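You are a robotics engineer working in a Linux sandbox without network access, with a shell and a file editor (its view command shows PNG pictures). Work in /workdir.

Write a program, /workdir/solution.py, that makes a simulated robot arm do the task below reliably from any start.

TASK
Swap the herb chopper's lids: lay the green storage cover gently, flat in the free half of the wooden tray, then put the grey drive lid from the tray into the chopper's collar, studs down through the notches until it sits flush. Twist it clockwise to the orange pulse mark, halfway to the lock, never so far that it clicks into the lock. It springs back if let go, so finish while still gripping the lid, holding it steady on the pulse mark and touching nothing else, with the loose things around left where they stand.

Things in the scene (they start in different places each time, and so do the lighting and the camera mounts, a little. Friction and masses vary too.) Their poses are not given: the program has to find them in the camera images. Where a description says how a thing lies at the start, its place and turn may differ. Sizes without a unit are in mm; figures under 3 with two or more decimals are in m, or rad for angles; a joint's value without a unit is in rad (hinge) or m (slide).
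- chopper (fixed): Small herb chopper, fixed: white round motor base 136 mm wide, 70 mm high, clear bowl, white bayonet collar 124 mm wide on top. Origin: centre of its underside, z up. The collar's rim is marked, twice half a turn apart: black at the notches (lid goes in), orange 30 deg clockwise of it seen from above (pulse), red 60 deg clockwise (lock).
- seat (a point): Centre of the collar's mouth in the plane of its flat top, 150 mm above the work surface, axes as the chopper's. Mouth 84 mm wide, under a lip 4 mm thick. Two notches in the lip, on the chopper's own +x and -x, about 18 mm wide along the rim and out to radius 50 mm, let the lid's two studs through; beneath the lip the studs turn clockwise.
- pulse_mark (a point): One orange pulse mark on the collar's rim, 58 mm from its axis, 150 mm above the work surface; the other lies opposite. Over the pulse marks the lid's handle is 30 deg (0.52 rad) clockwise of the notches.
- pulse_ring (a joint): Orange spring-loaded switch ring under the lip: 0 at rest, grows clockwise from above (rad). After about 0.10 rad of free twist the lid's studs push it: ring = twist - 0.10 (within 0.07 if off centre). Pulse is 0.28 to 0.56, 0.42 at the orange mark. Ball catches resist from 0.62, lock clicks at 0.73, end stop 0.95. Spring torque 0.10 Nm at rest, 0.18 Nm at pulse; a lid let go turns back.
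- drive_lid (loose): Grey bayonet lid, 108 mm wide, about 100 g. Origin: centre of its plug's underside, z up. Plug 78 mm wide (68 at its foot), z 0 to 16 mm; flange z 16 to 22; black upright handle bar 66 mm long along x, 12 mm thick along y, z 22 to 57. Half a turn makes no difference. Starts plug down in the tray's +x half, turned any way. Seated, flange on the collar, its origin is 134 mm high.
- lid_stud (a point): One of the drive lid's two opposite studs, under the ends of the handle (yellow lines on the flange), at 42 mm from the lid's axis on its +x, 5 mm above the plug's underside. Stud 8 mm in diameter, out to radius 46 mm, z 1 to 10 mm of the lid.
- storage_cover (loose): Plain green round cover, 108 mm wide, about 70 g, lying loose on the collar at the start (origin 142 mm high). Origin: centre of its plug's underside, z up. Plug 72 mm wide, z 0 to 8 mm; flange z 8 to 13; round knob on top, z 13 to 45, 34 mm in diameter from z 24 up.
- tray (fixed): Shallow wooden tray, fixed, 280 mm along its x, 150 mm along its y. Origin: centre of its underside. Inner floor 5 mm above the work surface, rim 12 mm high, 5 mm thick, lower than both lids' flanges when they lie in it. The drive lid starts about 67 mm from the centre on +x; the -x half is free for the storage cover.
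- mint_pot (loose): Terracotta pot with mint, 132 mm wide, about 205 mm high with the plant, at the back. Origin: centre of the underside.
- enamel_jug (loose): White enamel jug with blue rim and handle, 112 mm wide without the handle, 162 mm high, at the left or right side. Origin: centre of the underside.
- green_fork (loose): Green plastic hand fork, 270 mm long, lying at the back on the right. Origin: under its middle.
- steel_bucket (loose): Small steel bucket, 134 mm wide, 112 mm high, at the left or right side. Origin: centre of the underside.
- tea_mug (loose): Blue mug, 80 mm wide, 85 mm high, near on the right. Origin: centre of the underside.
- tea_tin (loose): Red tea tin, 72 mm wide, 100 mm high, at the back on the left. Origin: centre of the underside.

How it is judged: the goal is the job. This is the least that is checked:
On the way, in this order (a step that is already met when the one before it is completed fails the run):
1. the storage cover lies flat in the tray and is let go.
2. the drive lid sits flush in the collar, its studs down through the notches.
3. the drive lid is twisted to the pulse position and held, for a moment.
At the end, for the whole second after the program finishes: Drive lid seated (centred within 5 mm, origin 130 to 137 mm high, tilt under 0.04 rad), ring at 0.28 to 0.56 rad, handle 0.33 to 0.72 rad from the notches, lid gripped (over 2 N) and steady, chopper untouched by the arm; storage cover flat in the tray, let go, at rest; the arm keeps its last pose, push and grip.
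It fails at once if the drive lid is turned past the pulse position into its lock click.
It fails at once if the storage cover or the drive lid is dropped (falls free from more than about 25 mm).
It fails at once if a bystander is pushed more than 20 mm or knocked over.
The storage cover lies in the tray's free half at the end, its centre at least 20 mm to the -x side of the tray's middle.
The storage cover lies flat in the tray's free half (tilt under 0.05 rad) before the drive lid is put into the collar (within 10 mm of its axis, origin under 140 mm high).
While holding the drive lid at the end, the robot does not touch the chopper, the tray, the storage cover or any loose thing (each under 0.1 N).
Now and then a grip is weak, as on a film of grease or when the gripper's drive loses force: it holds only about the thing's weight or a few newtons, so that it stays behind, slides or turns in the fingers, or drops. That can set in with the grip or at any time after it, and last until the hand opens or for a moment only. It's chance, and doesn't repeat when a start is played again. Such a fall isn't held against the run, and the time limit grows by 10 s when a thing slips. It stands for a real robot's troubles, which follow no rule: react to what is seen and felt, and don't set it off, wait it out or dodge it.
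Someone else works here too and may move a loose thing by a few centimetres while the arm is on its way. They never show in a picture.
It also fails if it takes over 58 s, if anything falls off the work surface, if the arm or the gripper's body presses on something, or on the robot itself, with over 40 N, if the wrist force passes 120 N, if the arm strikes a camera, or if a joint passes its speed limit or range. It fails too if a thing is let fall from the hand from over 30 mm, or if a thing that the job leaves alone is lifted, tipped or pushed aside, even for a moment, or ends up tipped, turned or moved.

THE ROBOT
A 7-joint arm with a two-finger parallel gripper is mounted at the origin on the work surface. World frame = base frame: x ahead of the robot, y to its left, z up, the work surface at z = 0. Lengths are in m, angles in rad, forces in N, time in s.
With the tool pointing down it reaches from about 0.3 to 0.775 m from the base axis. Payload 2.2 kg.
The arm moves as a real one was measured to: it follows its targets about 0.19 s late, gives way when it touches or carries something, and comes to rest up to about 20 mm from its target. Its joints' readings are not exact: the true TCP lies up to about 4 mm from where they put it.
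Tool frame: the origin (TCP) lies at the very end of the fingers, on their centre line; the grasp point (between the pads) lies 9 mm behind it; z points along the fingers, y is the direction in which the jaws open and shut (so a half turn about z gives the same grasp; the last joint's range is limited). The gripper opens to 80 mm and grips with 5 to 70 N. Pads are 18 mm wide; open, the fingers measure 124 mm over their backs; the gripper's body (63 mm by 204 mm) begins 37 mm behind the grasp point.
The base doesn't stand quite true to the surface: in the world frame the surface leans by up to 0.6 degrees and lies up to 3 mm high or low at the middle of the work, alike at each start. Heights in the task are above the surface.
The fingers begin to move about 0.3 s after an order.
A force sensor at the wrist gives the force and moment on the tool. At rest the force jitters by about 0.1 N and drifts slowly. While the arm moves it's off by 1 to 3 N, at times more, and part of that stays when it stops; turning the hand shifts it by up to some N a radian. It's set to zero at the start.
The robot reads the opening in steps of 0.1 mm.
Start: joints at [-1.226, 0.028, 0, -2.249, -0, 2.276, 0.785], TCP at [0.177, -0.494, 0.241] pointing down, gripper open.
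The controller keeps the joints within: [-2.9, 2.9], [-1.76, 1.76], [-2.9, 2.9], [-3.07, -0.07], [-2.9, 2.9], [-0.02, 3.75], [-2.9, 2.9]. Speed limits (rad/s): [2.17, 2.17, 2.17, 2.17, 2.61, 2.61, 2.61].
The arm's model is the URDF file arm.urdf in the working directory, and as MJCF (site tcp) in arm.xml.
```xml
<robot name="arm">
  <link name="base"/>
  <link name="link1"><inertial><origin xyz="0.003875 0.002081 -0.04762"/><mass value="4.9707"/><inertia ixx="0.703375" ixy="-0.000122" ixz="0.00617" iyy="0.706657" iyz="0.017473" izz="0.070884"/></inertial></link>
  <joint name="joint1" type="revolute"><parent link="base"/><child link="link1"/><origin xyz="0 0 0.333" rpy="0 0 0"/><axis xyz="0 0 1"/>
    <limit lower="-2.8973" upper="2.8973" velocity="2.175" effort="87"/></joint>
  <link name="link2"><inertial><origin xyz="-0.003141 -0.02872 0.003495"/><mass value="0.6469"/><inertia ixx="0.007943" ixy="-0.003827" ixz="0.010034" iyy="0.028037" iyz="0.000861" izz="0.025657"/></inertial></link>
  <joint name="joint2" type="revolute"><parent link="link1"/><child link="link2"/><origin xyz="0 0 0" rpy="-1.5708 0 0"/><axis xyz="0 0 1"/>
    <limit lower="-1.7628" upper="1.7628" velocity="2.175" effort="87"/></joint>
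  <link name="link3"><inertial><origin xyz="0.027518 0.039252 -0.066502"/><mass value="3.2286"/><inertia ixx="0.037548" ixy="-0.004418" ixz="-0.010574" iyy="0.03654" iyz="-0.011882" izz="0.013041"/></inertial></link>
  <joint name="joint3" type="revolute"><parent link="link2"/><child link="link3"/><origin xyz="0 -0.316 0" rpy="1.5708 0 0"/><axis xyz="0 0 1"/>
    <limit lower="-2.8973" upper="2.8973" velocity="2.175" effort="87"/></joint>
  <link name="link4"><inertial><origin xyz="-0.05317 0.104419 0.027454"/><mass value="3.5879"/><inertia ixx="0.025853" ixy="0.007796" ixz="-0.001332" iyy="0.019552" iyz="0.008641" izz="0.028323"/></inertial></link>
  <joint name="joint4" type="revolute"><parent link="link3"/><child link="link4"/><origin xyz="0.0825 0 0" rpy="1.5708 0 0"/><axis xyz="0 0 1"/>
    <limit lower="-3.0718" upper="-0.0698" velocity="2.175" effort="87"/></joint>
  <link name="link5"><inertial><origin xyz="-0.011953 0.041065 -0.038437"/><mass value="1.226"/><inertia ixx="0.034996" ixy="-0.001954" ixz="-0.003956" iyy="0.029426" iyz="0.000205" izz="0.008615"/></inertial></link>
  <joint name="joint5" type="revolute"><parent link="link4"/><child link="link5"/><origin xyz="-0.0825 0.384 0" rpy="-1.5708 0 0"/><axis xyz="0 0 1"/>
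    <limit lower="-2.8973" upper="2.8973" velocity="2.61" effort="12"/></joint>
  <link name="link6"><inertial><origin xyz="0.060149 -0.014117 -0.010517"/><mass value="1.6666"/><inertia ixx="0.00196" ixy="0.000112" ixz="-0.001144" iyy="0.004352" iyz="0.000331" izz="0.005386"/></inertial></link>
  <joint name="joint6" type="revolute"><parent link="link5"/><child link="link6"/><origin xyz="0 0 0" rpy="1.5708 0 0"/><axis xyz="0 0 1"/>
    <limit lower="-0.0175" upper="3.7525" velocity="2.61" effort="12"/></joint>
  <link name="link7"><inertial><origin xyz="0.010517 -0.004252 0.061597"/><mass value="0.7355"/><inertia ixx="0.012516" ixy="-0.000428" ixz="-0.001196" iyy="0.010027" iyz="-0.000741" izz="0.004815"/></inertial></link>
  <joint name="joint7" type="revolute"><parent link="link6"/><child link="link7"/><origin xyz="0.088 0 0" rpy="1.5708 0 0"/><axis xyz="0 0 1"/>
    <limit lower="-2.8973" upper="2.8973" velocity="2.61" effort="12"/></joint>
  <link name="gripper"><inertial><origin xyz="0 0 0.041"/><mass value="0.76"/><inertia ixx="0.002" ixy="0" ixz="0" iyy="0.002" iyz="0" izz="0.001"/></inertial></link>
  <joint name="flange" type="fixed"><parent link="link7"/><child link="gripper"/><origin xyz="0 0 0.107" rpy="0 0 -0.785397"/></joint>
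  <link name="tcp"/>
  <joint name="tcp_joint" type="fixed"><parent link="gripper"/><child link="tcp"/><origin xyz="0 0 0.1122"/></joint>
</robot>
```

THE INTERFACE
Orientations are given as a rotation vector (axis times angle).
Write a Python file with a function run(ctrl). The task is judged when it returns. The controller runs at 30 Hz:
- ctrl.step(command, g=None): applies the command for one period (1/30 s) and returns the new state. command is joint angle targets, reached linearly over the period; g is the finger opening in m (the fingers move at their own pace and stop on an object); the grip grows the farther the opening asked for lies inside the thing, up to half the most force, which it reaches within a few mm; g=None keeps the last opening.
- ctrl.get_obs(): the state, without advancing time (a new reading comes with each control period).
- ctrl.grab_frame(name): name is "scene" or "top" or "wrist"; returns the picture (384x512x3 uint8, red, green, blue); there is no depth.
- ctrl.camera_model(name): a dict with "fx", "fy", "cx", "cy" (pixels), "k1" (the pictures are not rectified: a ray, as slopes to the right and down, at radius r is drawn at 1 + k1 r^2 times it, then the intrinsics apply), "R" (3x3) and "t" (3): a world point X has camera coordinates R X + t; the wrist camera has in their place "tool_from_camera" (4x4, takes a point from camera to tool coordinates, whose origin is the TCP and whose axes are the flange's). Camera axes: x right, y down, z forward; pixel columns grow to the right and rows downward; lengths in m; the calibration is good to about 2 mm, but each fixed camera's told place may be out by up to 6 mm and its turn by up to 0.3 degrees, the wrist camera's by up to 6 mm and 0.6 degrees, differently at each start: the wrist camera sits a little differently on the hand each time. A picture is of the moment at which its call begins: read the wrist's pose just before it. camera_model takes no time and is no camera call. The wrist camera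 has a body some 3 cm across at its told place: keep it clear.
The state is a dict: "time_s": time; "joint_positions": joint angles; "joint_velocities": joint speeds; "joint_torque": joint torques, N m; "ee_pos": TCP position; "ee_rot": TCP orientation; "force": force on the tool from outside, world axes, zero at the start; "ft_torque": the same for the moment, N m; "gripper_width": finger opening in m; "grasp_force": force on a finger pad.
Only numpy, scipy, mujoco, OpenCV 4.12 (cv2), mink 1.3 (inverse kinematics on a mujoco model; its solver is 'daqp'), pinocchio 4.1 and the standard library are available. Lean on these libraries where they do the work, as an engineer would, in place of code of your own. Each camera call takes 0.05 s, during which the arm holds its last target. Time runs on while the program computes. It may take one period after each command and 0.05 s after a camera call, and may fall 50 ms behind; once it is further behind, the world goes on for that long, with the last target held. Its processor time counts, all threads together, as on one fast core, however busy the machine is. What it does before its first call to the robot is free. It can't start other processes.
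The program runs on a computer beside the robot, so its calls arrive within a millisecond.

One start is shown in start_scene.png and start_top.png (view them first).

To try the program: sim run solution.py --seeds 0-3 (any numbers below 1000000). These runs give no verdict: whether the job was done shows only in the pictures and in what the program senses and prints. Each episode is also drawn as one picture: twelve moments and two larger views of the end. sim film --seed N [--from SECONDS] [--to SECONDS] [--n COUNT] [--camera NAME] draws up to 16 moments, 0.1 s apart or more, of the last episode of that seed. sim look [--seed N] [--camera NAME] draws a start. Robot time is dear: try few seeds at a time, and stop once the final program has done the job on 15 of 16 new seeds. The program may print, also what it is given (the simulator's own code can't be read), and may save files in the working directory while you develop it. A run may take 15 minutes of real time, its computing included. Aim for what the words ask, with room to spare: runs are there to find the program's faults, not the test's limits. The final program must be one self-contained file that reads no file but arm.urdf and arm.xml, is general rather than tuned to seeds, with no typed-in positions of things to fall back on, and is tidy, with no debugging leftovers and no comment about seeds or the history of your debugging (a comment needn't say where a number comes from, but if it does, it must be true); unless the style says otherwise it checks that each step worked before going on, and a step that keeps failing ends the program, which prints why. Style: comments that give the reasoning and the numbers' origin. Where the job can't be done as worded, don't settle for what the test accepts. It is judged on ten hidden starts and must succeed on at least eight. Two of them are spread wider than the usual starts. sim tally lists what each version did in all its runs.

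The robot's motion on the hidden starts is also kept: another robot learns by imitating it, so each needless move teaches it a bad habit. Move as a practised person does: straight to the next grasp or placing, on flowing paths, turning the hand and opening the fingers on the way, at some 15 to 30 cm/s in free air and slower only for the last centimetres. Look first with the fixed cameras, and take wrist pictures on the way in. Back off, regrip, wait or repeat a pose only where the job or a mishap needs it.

View /workdir/start_scene.png

View /workdir/start_top.png

```bash
cd /workdir; ls -la; cat arm.xml; sim --help; sim run --help; sim look --help; sim film --help; nproc
```

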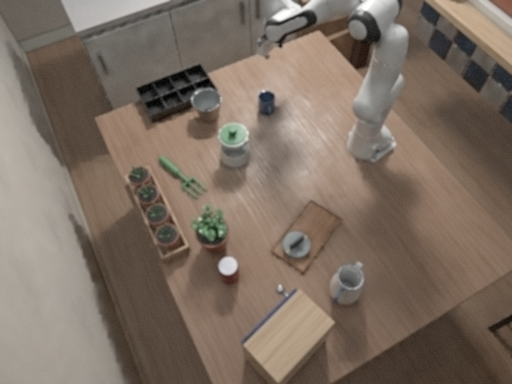

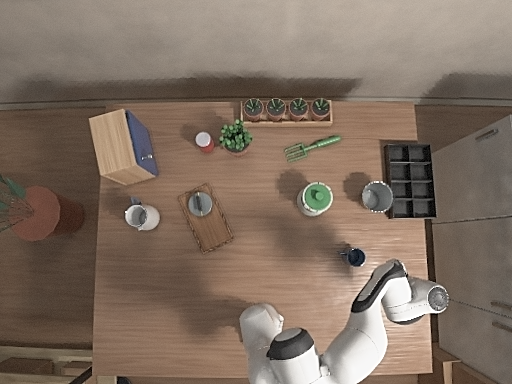

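```text
total 544
drwxr-xr-x  3 agent agent   4096 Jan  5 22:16 .
drwxr-xr-x 23 root  root    4096 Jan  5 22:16 ..
-rw-r--r--  1 agent agent   3571 Jan  1  1970 arm.urdf
-rw-r--r--  1 agent agent   2543 Jan  1  1970 arm.xml
drwxr-xr-x  2 agent agent   4096 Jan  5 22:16 pics
-rw-r--r--  1 agent agent 251893 Jan  1  1970 start_scene.png
-rw-r--r--  1 agent agent 281009 Jan  1  1970 start_top.png
<mujoco model="arm">
  <compiler angle="radian" eulerseq="XYZ"/>
  <worldbody>
    <body name="link1" pos="0 0 0.333" euler="0 0 0">
      <joint name="joint1" axis="0 0 1" range="-2.8973 2.8973" armature="0.0796"/>
      <inertial pos="0.003875 0.002081 -0.04762" mass="4.9707" fullinertia="0.703375 0.706657 0.070884 -0.000122 0.00617 0.017473"/>
      <body name="link2" pos="0 0 0" euler="-1.5708 0 0">
        <joint name="joint2" axis="0 0 1" range="-1.7628 1.7628" armature="0.0638"/>
        <inertial pos="-0.003141 -0.02872 0.003495" mass="0.6469" fullinertia="0.007943 0.028037 0.025657 -0.003827 0.010034 0.000861"/>
        <body name="link3" pos="0 -0.316 0" euler="1.5708 0 0">
          <joint name="joint3" axis="0 0 1" range="-2.8973 2.8973" armature="0.0486"/>
          <inertial pos="0.027518 0.039252 -0.066502" mass="3.2286" fullinertia="0.037548 0.03654 0.013041 -0.004418 -0.010574 -0.011882"/>
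          <body name="link4" pos="0.0825 0 0" euler="1.5708 0 0">
            <joint name="joint4" axis="0 0 1" range="-3.0718 -0.0698" armature="0.003"/>
            <inertial pos="-0.05317 0.104419 0.027454" mass="3.5879" fullinertia="0.025853 0.019552 0.028323 0.007796 -0.001332 0.008641"/>
            <body name="link5" pos="-0.0825 0.384 0" euler="-1.5708 0 0">
              <joint name="joint5" axis="0 0 1" range="-2.8973 2.8973" armature="0.0366"/>
              <inertial pos="-0.011953 0.041065 -0.038437" mass="1.226" fullinertia="0.034996 0.029426 0.008615 -0.001954 -0.003956 0.000205"/>
              <body name="link6" pos="0 0 0" euler="1.5708 0 0">
                <joint name="joint6" axis="0 0 1" range="-0.0175 3.7525" armature="0.018"/>
                <inertial pos="0.060149 -0.014117 -0.010517" mass="1.6666" fullinertia="0.00196 0.004352 0.005386 0.000112 -0.001144 0.000331"/>
                <body name="link7" pos="0.088 0 0" euler="1.5708 0 0">
                  <joint name="joint7" axis="0 0 1" range="-2.8973 2.8973" armature="0.0182"/>
                  <inertial pos="0.010517 -0.004252 0.061597" mass="0.7355" fullinertia="0.012516 0.010027 0.004815 -0.000428 -0.001196 -0.000741"/>
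                  <body name="gripper" pos="0 0 0.107" euler="0 0 -0.785397">
                    <inertial pos="0 0 0.041" mass="0.76" diaginertia="0.002 0.002 0.001"/>
                    <site name="tcp" pos="0 0 0.1122"/>
                  </body>
                </body>
              </body>
            </body>
          </body>
        </body>
      </body>
    </body>
  </worldbody>
</mujoco>usage: sim [-h] {run,look,film,tally} ...

positional arguments:
  {run,look,film,tally}

options:
  -h, --help            show this help message and exit
usage: sim run [-h] [--seeds SEEDS] [--film] program

positional arguments:
  program

options:
  -h, --help     show this help message and exit
  --seeds SEEDS
  --film
usage: sim look [-h] [--seed SEED] [--camera CAMERA]

options:
  -h, --help       show this help message and exit
  --seed SEED
  --camera CAMERA
usage: sim film [-h] [--seed SEED] [--from START] [--to STOP] [--n N]
                [--camera CAMERA]

options:
  -h, --help       show this help message and exit
  --seed SEED
  --from START
  --to STOP
  --n N
  --camera CAMERA
4
```

```bash
cd /workdir; mkdir -p d; cat > probe0.py <<'E'
import numpy as np, cv2, pickle, time, os
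def run(ctrl):
    o=ctrl.get_obs()
    D={'obs':o}
    for n in ('top','scene','wrist'):
        D[n]=(ctrl.grab_frame(n),ctrl.camera_model(n))
        print(n,D[n][1])
    print(o, os.getcwd(), [a for a in dir(ctrl) if a[0]!='_'])
    pickle.dump(D,open('d/p0_%d.pkl'%(time.time()*1000),'wb'))
E
time sim run probe0.py --seeds 0-1; ls d pics; sim look --seed 0 --camera wrist
```

```text
seed 0: ran (1.45 s)
  peaks (forces smoothed over 0.04 s; joint_speed as a share of its limit): {'wrist_N': 0.05, 'joint_speed': 0.0}
  printed:
    top {'fx': 316.5497284463015, 'fy': 316.5497284463015, 'cx': 255.49150223940026, 'cy': 192.91833737078704, 'k1': -0.06461334304748448, 'R': array([[-0.00731171, -0.99996924,  0.00283821],
           [-0.99268516,  0.00691633, -0.12053351],
           [ 0.12051018, -0.00369876, -0.9927052 ]]), 't': array([0.02977597, 0.53394587, 1.38080717])}
    scene {'fx': 438.1585653521373, 'fy': 438.1585653521373, 'cx': 262.0275902434371, 'cy': 186.0593368784933, 'k1': -0.027783957411391766, 'R': array([[-0.88470626,  0.46592568,  0.01442565],
           [ 0.39476398,  0.76532325, -0.50837164],
           [-0.24790368, -0.44406485, -0.86101694]]), 't': array([ 0.42449602, -0.18064351,  1.95939353])}
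    wrist {'fx': 275.47990829677474, 'fy': 275.47990829677474, 'cx': 254.43511191752864, 'cy': 190.23134106804298, 'k1': -0.05858903944825498, 'tool_from_camera': array([[-4.60395012e-04, -9.44979811e-01, -3.27128331e-01,
             7.03087347e-02],
           [ 9.99999846e-01, -5.36585568e-04,  1.42658350e-04,
             6.46869403e-03],
           [-3.10341602e-04, -3.27128215e-01,  9.44979912e-01,
            -9.26893209e-02],
           [ 0.00000000e+00,  0.00000000e+00,  0.00000000e+00,
             1.00000000e+00]])}
    {'time_s': 0.0, 'joint_positions': array([-1.22611700e+00,  3.43843704e-02,  1.32530274e-04, -2.24818239e+00,
           -1.66085276e-07,  2.27644514e+00,  7.85431942e-01]), 'joint_velocities': array([-1.18322766e-03, -7.57425047e-04, -1.02168185e-03,  3.16460913e-06,
            6.68829402e-04,  1.65255600e-03,  1.26665350e-04]), 'joint_torque': array([ 2.35620869e-01, -3.01633395e+01,  2.89387475e-01,  2.14467956e+01,
            4.71969336e-01,  2.47363039e+00, -1.56010719e-03]), 'ee_pos': array([ 0.17733402, -0.49374532,  0.23789268]), 'ee_rot': array([-2.56668043,  1.80542404,  0.00785233]), 'force': array([0., 0., 0.]), 'ft_torque': array([-0.00146942, -0.00095048, -0.00221025]), 'grasp_force': 0.0, 'gripper_width': 0.080456} /workdir ['PlanningError', 'camera_model', 'get_obs', 'grab_frame', 'step']
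seed 1: ran (1.45 s)
  peaks (forces smoothed over 0.04 s; joint_speed as a share of its limit): {'wrist_N': 0.05, 'joint_speed': 0.0}
  printed:
    top {'fx': 316.5497284463015, 'fy': 316.5497284463015, 'cx': 255.49150223940026, 'cy': 192.91833737078704, 'k1': -0.06461334304748448, 'R': array([[-2.00410640e-02, -9.99795904e-01, -2.55053963e-03],
           [-9.91554880e-01,  2.02026738e-02, -1.28104532e-01],
           [ 1.28129914e-01, -3.83511035e-05, -9.91757392e-01]]), 't': array([0.05244241, 0.52931355, 1.39980379])}
    scene {'fx': 438.1585653521373, 'fy': 438.1585653521373, 'cx': 262.0275902434371, 'cy': 186.0593368784933, 'k1': -0.027783957411391766, 'R': array([[-0.87631457,  0.4816184 ,  0.01079285],
           [ 0.41119751,  0.75947879, -0.50409183],
           [-0.25097684, -0.43730502, -0.86358262]]), 't': array([ 0.4226264 , -0.20207836,  1.91895166])}
    wrist {'fx': 275.47990829677474, 'fy': 275.47990829677474, 'cx': 254.43511191752864, 'cy': 190.23134106804298, 'k1': -0.05858903944825498, 'tool_from_camera': array([[-4.60395012e-04, -9.44979811e-01, -3.27128331e-01,
             7.03089153e-02],
           [ 9.99999846e-01, -5.36585568e-04,  1.42658350e-04,
             6.47147779e-03],
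           [-3.10341602e-04, -3.27128215e-01,  9.44979912e-01,
            -9.26949378e-02],
           [ 0.00000000e+00,  0.00000000e+00,  0.00000000e+00,
             1.00000000e+00]])}
    {'time_s': 0.0, 'joint_positions': array([-1.22609644e+00,  3.44032198e-02,  1.03846583e-04, -2.24820286e+00,
            5.64407885e-06,  2.27649954e+00,  7.85391288e-01]), 'joint_velocities': array([-0.00101267, -0.00032427,  0.00120356,  0.00101217,  0.00081524,
            0.00076724,  0.00046082]), 'joint_torque': array([ 2.38720233e-01, -3.01402773e+01,  3.00474319e-01,  2.14742486e+01,
            4.92512858e-01,  2.48248789e+00, -1.92119934e-03]), 'ee_pos': array([ 0.17733114, -0.49374827,  0.23787867]), 'ee_rot': array([-2.56671115,  1.80539046,  0.00782977]), 'force': array([0., 0., 0.]), 'ft_torque': array([ 0.00218109, -0.00499024,  0.00147641]), 'grasp_force': 0.0, 'gripper_width': 0.080456} /workdir ['PlanningError', 'camera_model', 'get_obs', 'grab_frame', 'step']
2 run
d:
p0_1799187381674.pkl
p0_1799187381700.pkl

pics:
picture: /workdir/pics/look_1.png

real	0m2.840s
user	0m0.021s
sys	0m0.004s
```

View /workdir/pics/look_1.png

```bash
cd /workdir; for s in 0 1 2 3 4 5 6 7 8 9 10 11; do sim look --seed $s --camera top; done; ls pics; python -c "
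import cv2,numpy as np
I=[cv2.imread('pics/look_%d.png'%i) for i in range(2,14)]
print(I[0].shape)
I=[cv2.resize(i[90:300,110:430],None,fx=1.6,fy=1.6,interpolation=cv2.INTER_CUBIC) for i in I]
cv2.imwrite('d/m.png',np.vstack([np.hstack(I[k:k+3]) for k in range(0,12,3)]))"
```

View /workdir/d/m.png

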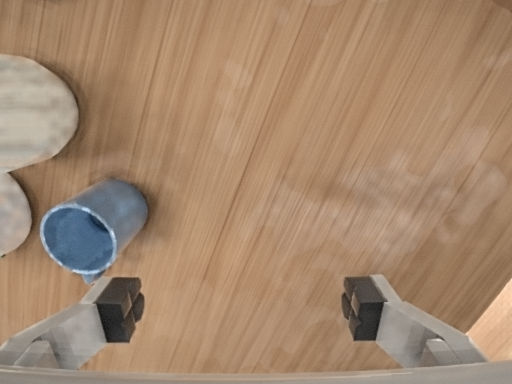

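```text
picture: /workdir/pics/look_2.png
picture: /workdir/pics/look_3.png
picture: /workdir/pics/look_4.png
picture: /workdir/pics/look_5.png
picture: /workdir/pics/look_6.png
picture: /workdir/pics/look_7.png
picture: /workdir/pics/look_8.png
picture: /workdir/pics/look_9.png
picture: /workdir/pics/look_10.png
picture: /workdir/pics/look_11.png
picture: /workdir/pics/look_12.png
picture: /workdir/pics/look_13.png
look_1.png
look_10.png
look_11.png
look_12.png
look_13.png
look_2.png
look_3.png
look_4.png
look_5.png
look_6.png
look_7.png
look_8.png
look_9.png
(384, 512, 3)
```

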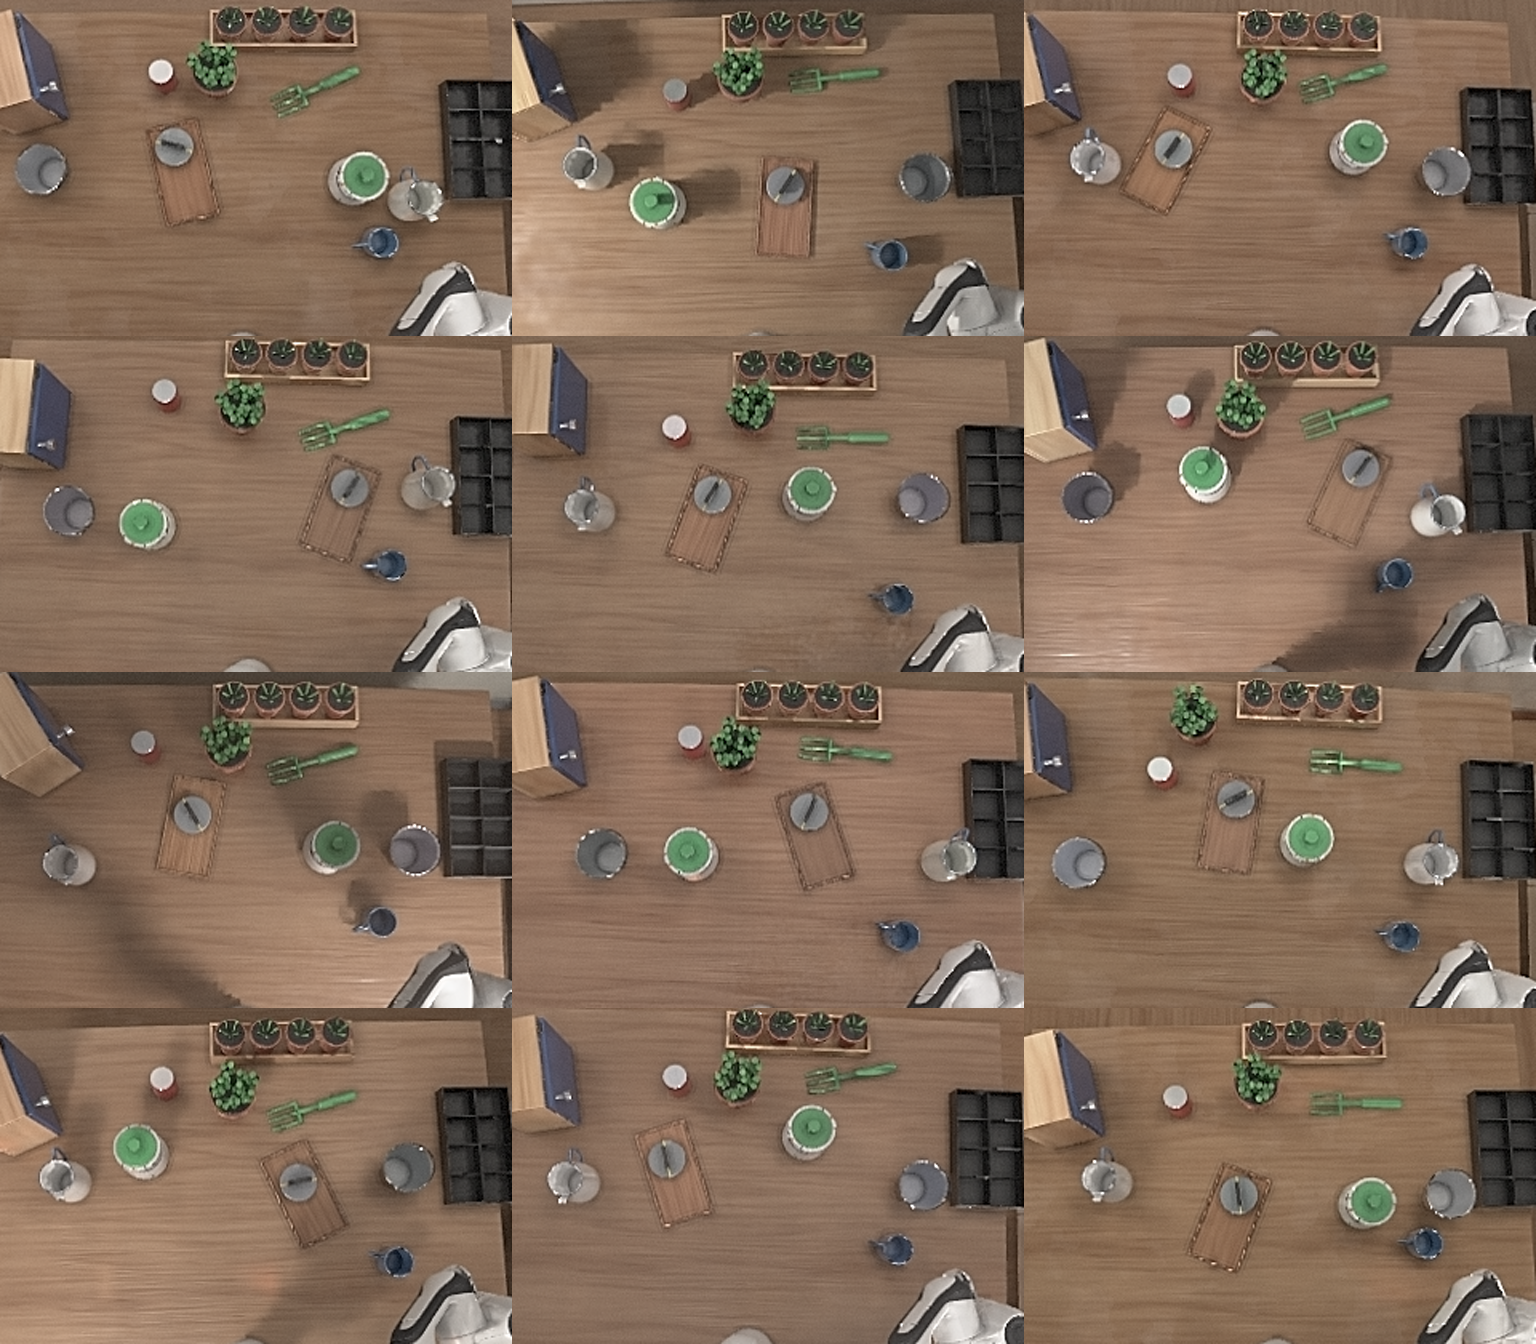

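```bash
cd /workdir; sed -i 's/^        print(n.*$//; s/^    print(o.*$//' probe0.py; sim run probe0.py --seeds 2-7 >/dev/null; cat > v0.py <<'E'
import numpy as np, cv2, pickle, glob
def project(m,R,t,X):
    c=X@R.T+t; s=c[...,:2]/c[...,2:]
    s=s*(1+m['k1']*(s*s).sum(-1,keepdims=True))
    return s*[m['fx'],m['fy']]+[m['cx'],m['cy']]
def ortho(img,m,z,R=None,t=None,c=(0.53,0),half=(0.3,0.5),res=0.002):
    R=m['R'] if R is None else R; t=m['t'] if t is None else t
    x=c[0]-np.arange(-half[0],half[0],res); y=c[1]-np.arange(-half[1],half[1],res)
    X=np.stack(np.broadcast_arrays(x[:,None],y[None],z),-1)
    return cv2.remap(img,project(m,R,t,X).astype('f4'),None,cv2.INTER_CUBIC),X
if __name__=='__main__':
    rows=[]
    for f in sorted(glob.glob('d/p0*'))[:8:2]:
        D=pickle.load(open(f,'rb'))
        rows.append(np.hstack([ortho(*D[n],0.02,res=0.0015)[0] for n in('top','scene')]))
        print(D['wrist'][1]['tool_from_camera'][:3,3], -D['top'][1]['R'].T@D['top'][1]['t'], -D['scene'][1]['R'].T@D['scene'][1]['t'])
    cv2.imwrite('d/m.png',np.vstack(rows)[...,::-1])
    W=[cv2.resize(pickle.load(open(f,'rb'))['wrist'][0][250:],None,fx=1.5,fy=1.5,interpolation=cv2.INTER_CUBIC) for f in sorted(glob.glob('d/p0*'))]
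    cv2.imwrite('d/m2.png',np.hstack([np.vstack(W[:4]),np.vstack(W[4:])])[...,::-1])
E
python v0.py
```

View /workdir/d/m.png

View /workdir/d/m2.png

```text
[ 0.07030892  0.00647148 -0.09269494] [0.34653769 0.04179185 1.45620698] [0.93506022 0.78909678 1.55074591]
[ 0.07030381  0.0064775  -0.09270314] [0.35801357 0.05875458 1.46139091] [0.95178818 0.81670151 1.57470343]
[ 0.07030612  0.00647138 -0.09269282] [0.37105094 0.04195755 1.46220957] [0.95102343 0.80126261 1.57600701]
[ 0.0703082   0.00647118 -0.09269387] [0.38359839 0.02762768 1.44936907] [0.9342031  0.80475574 1.58164827]
```

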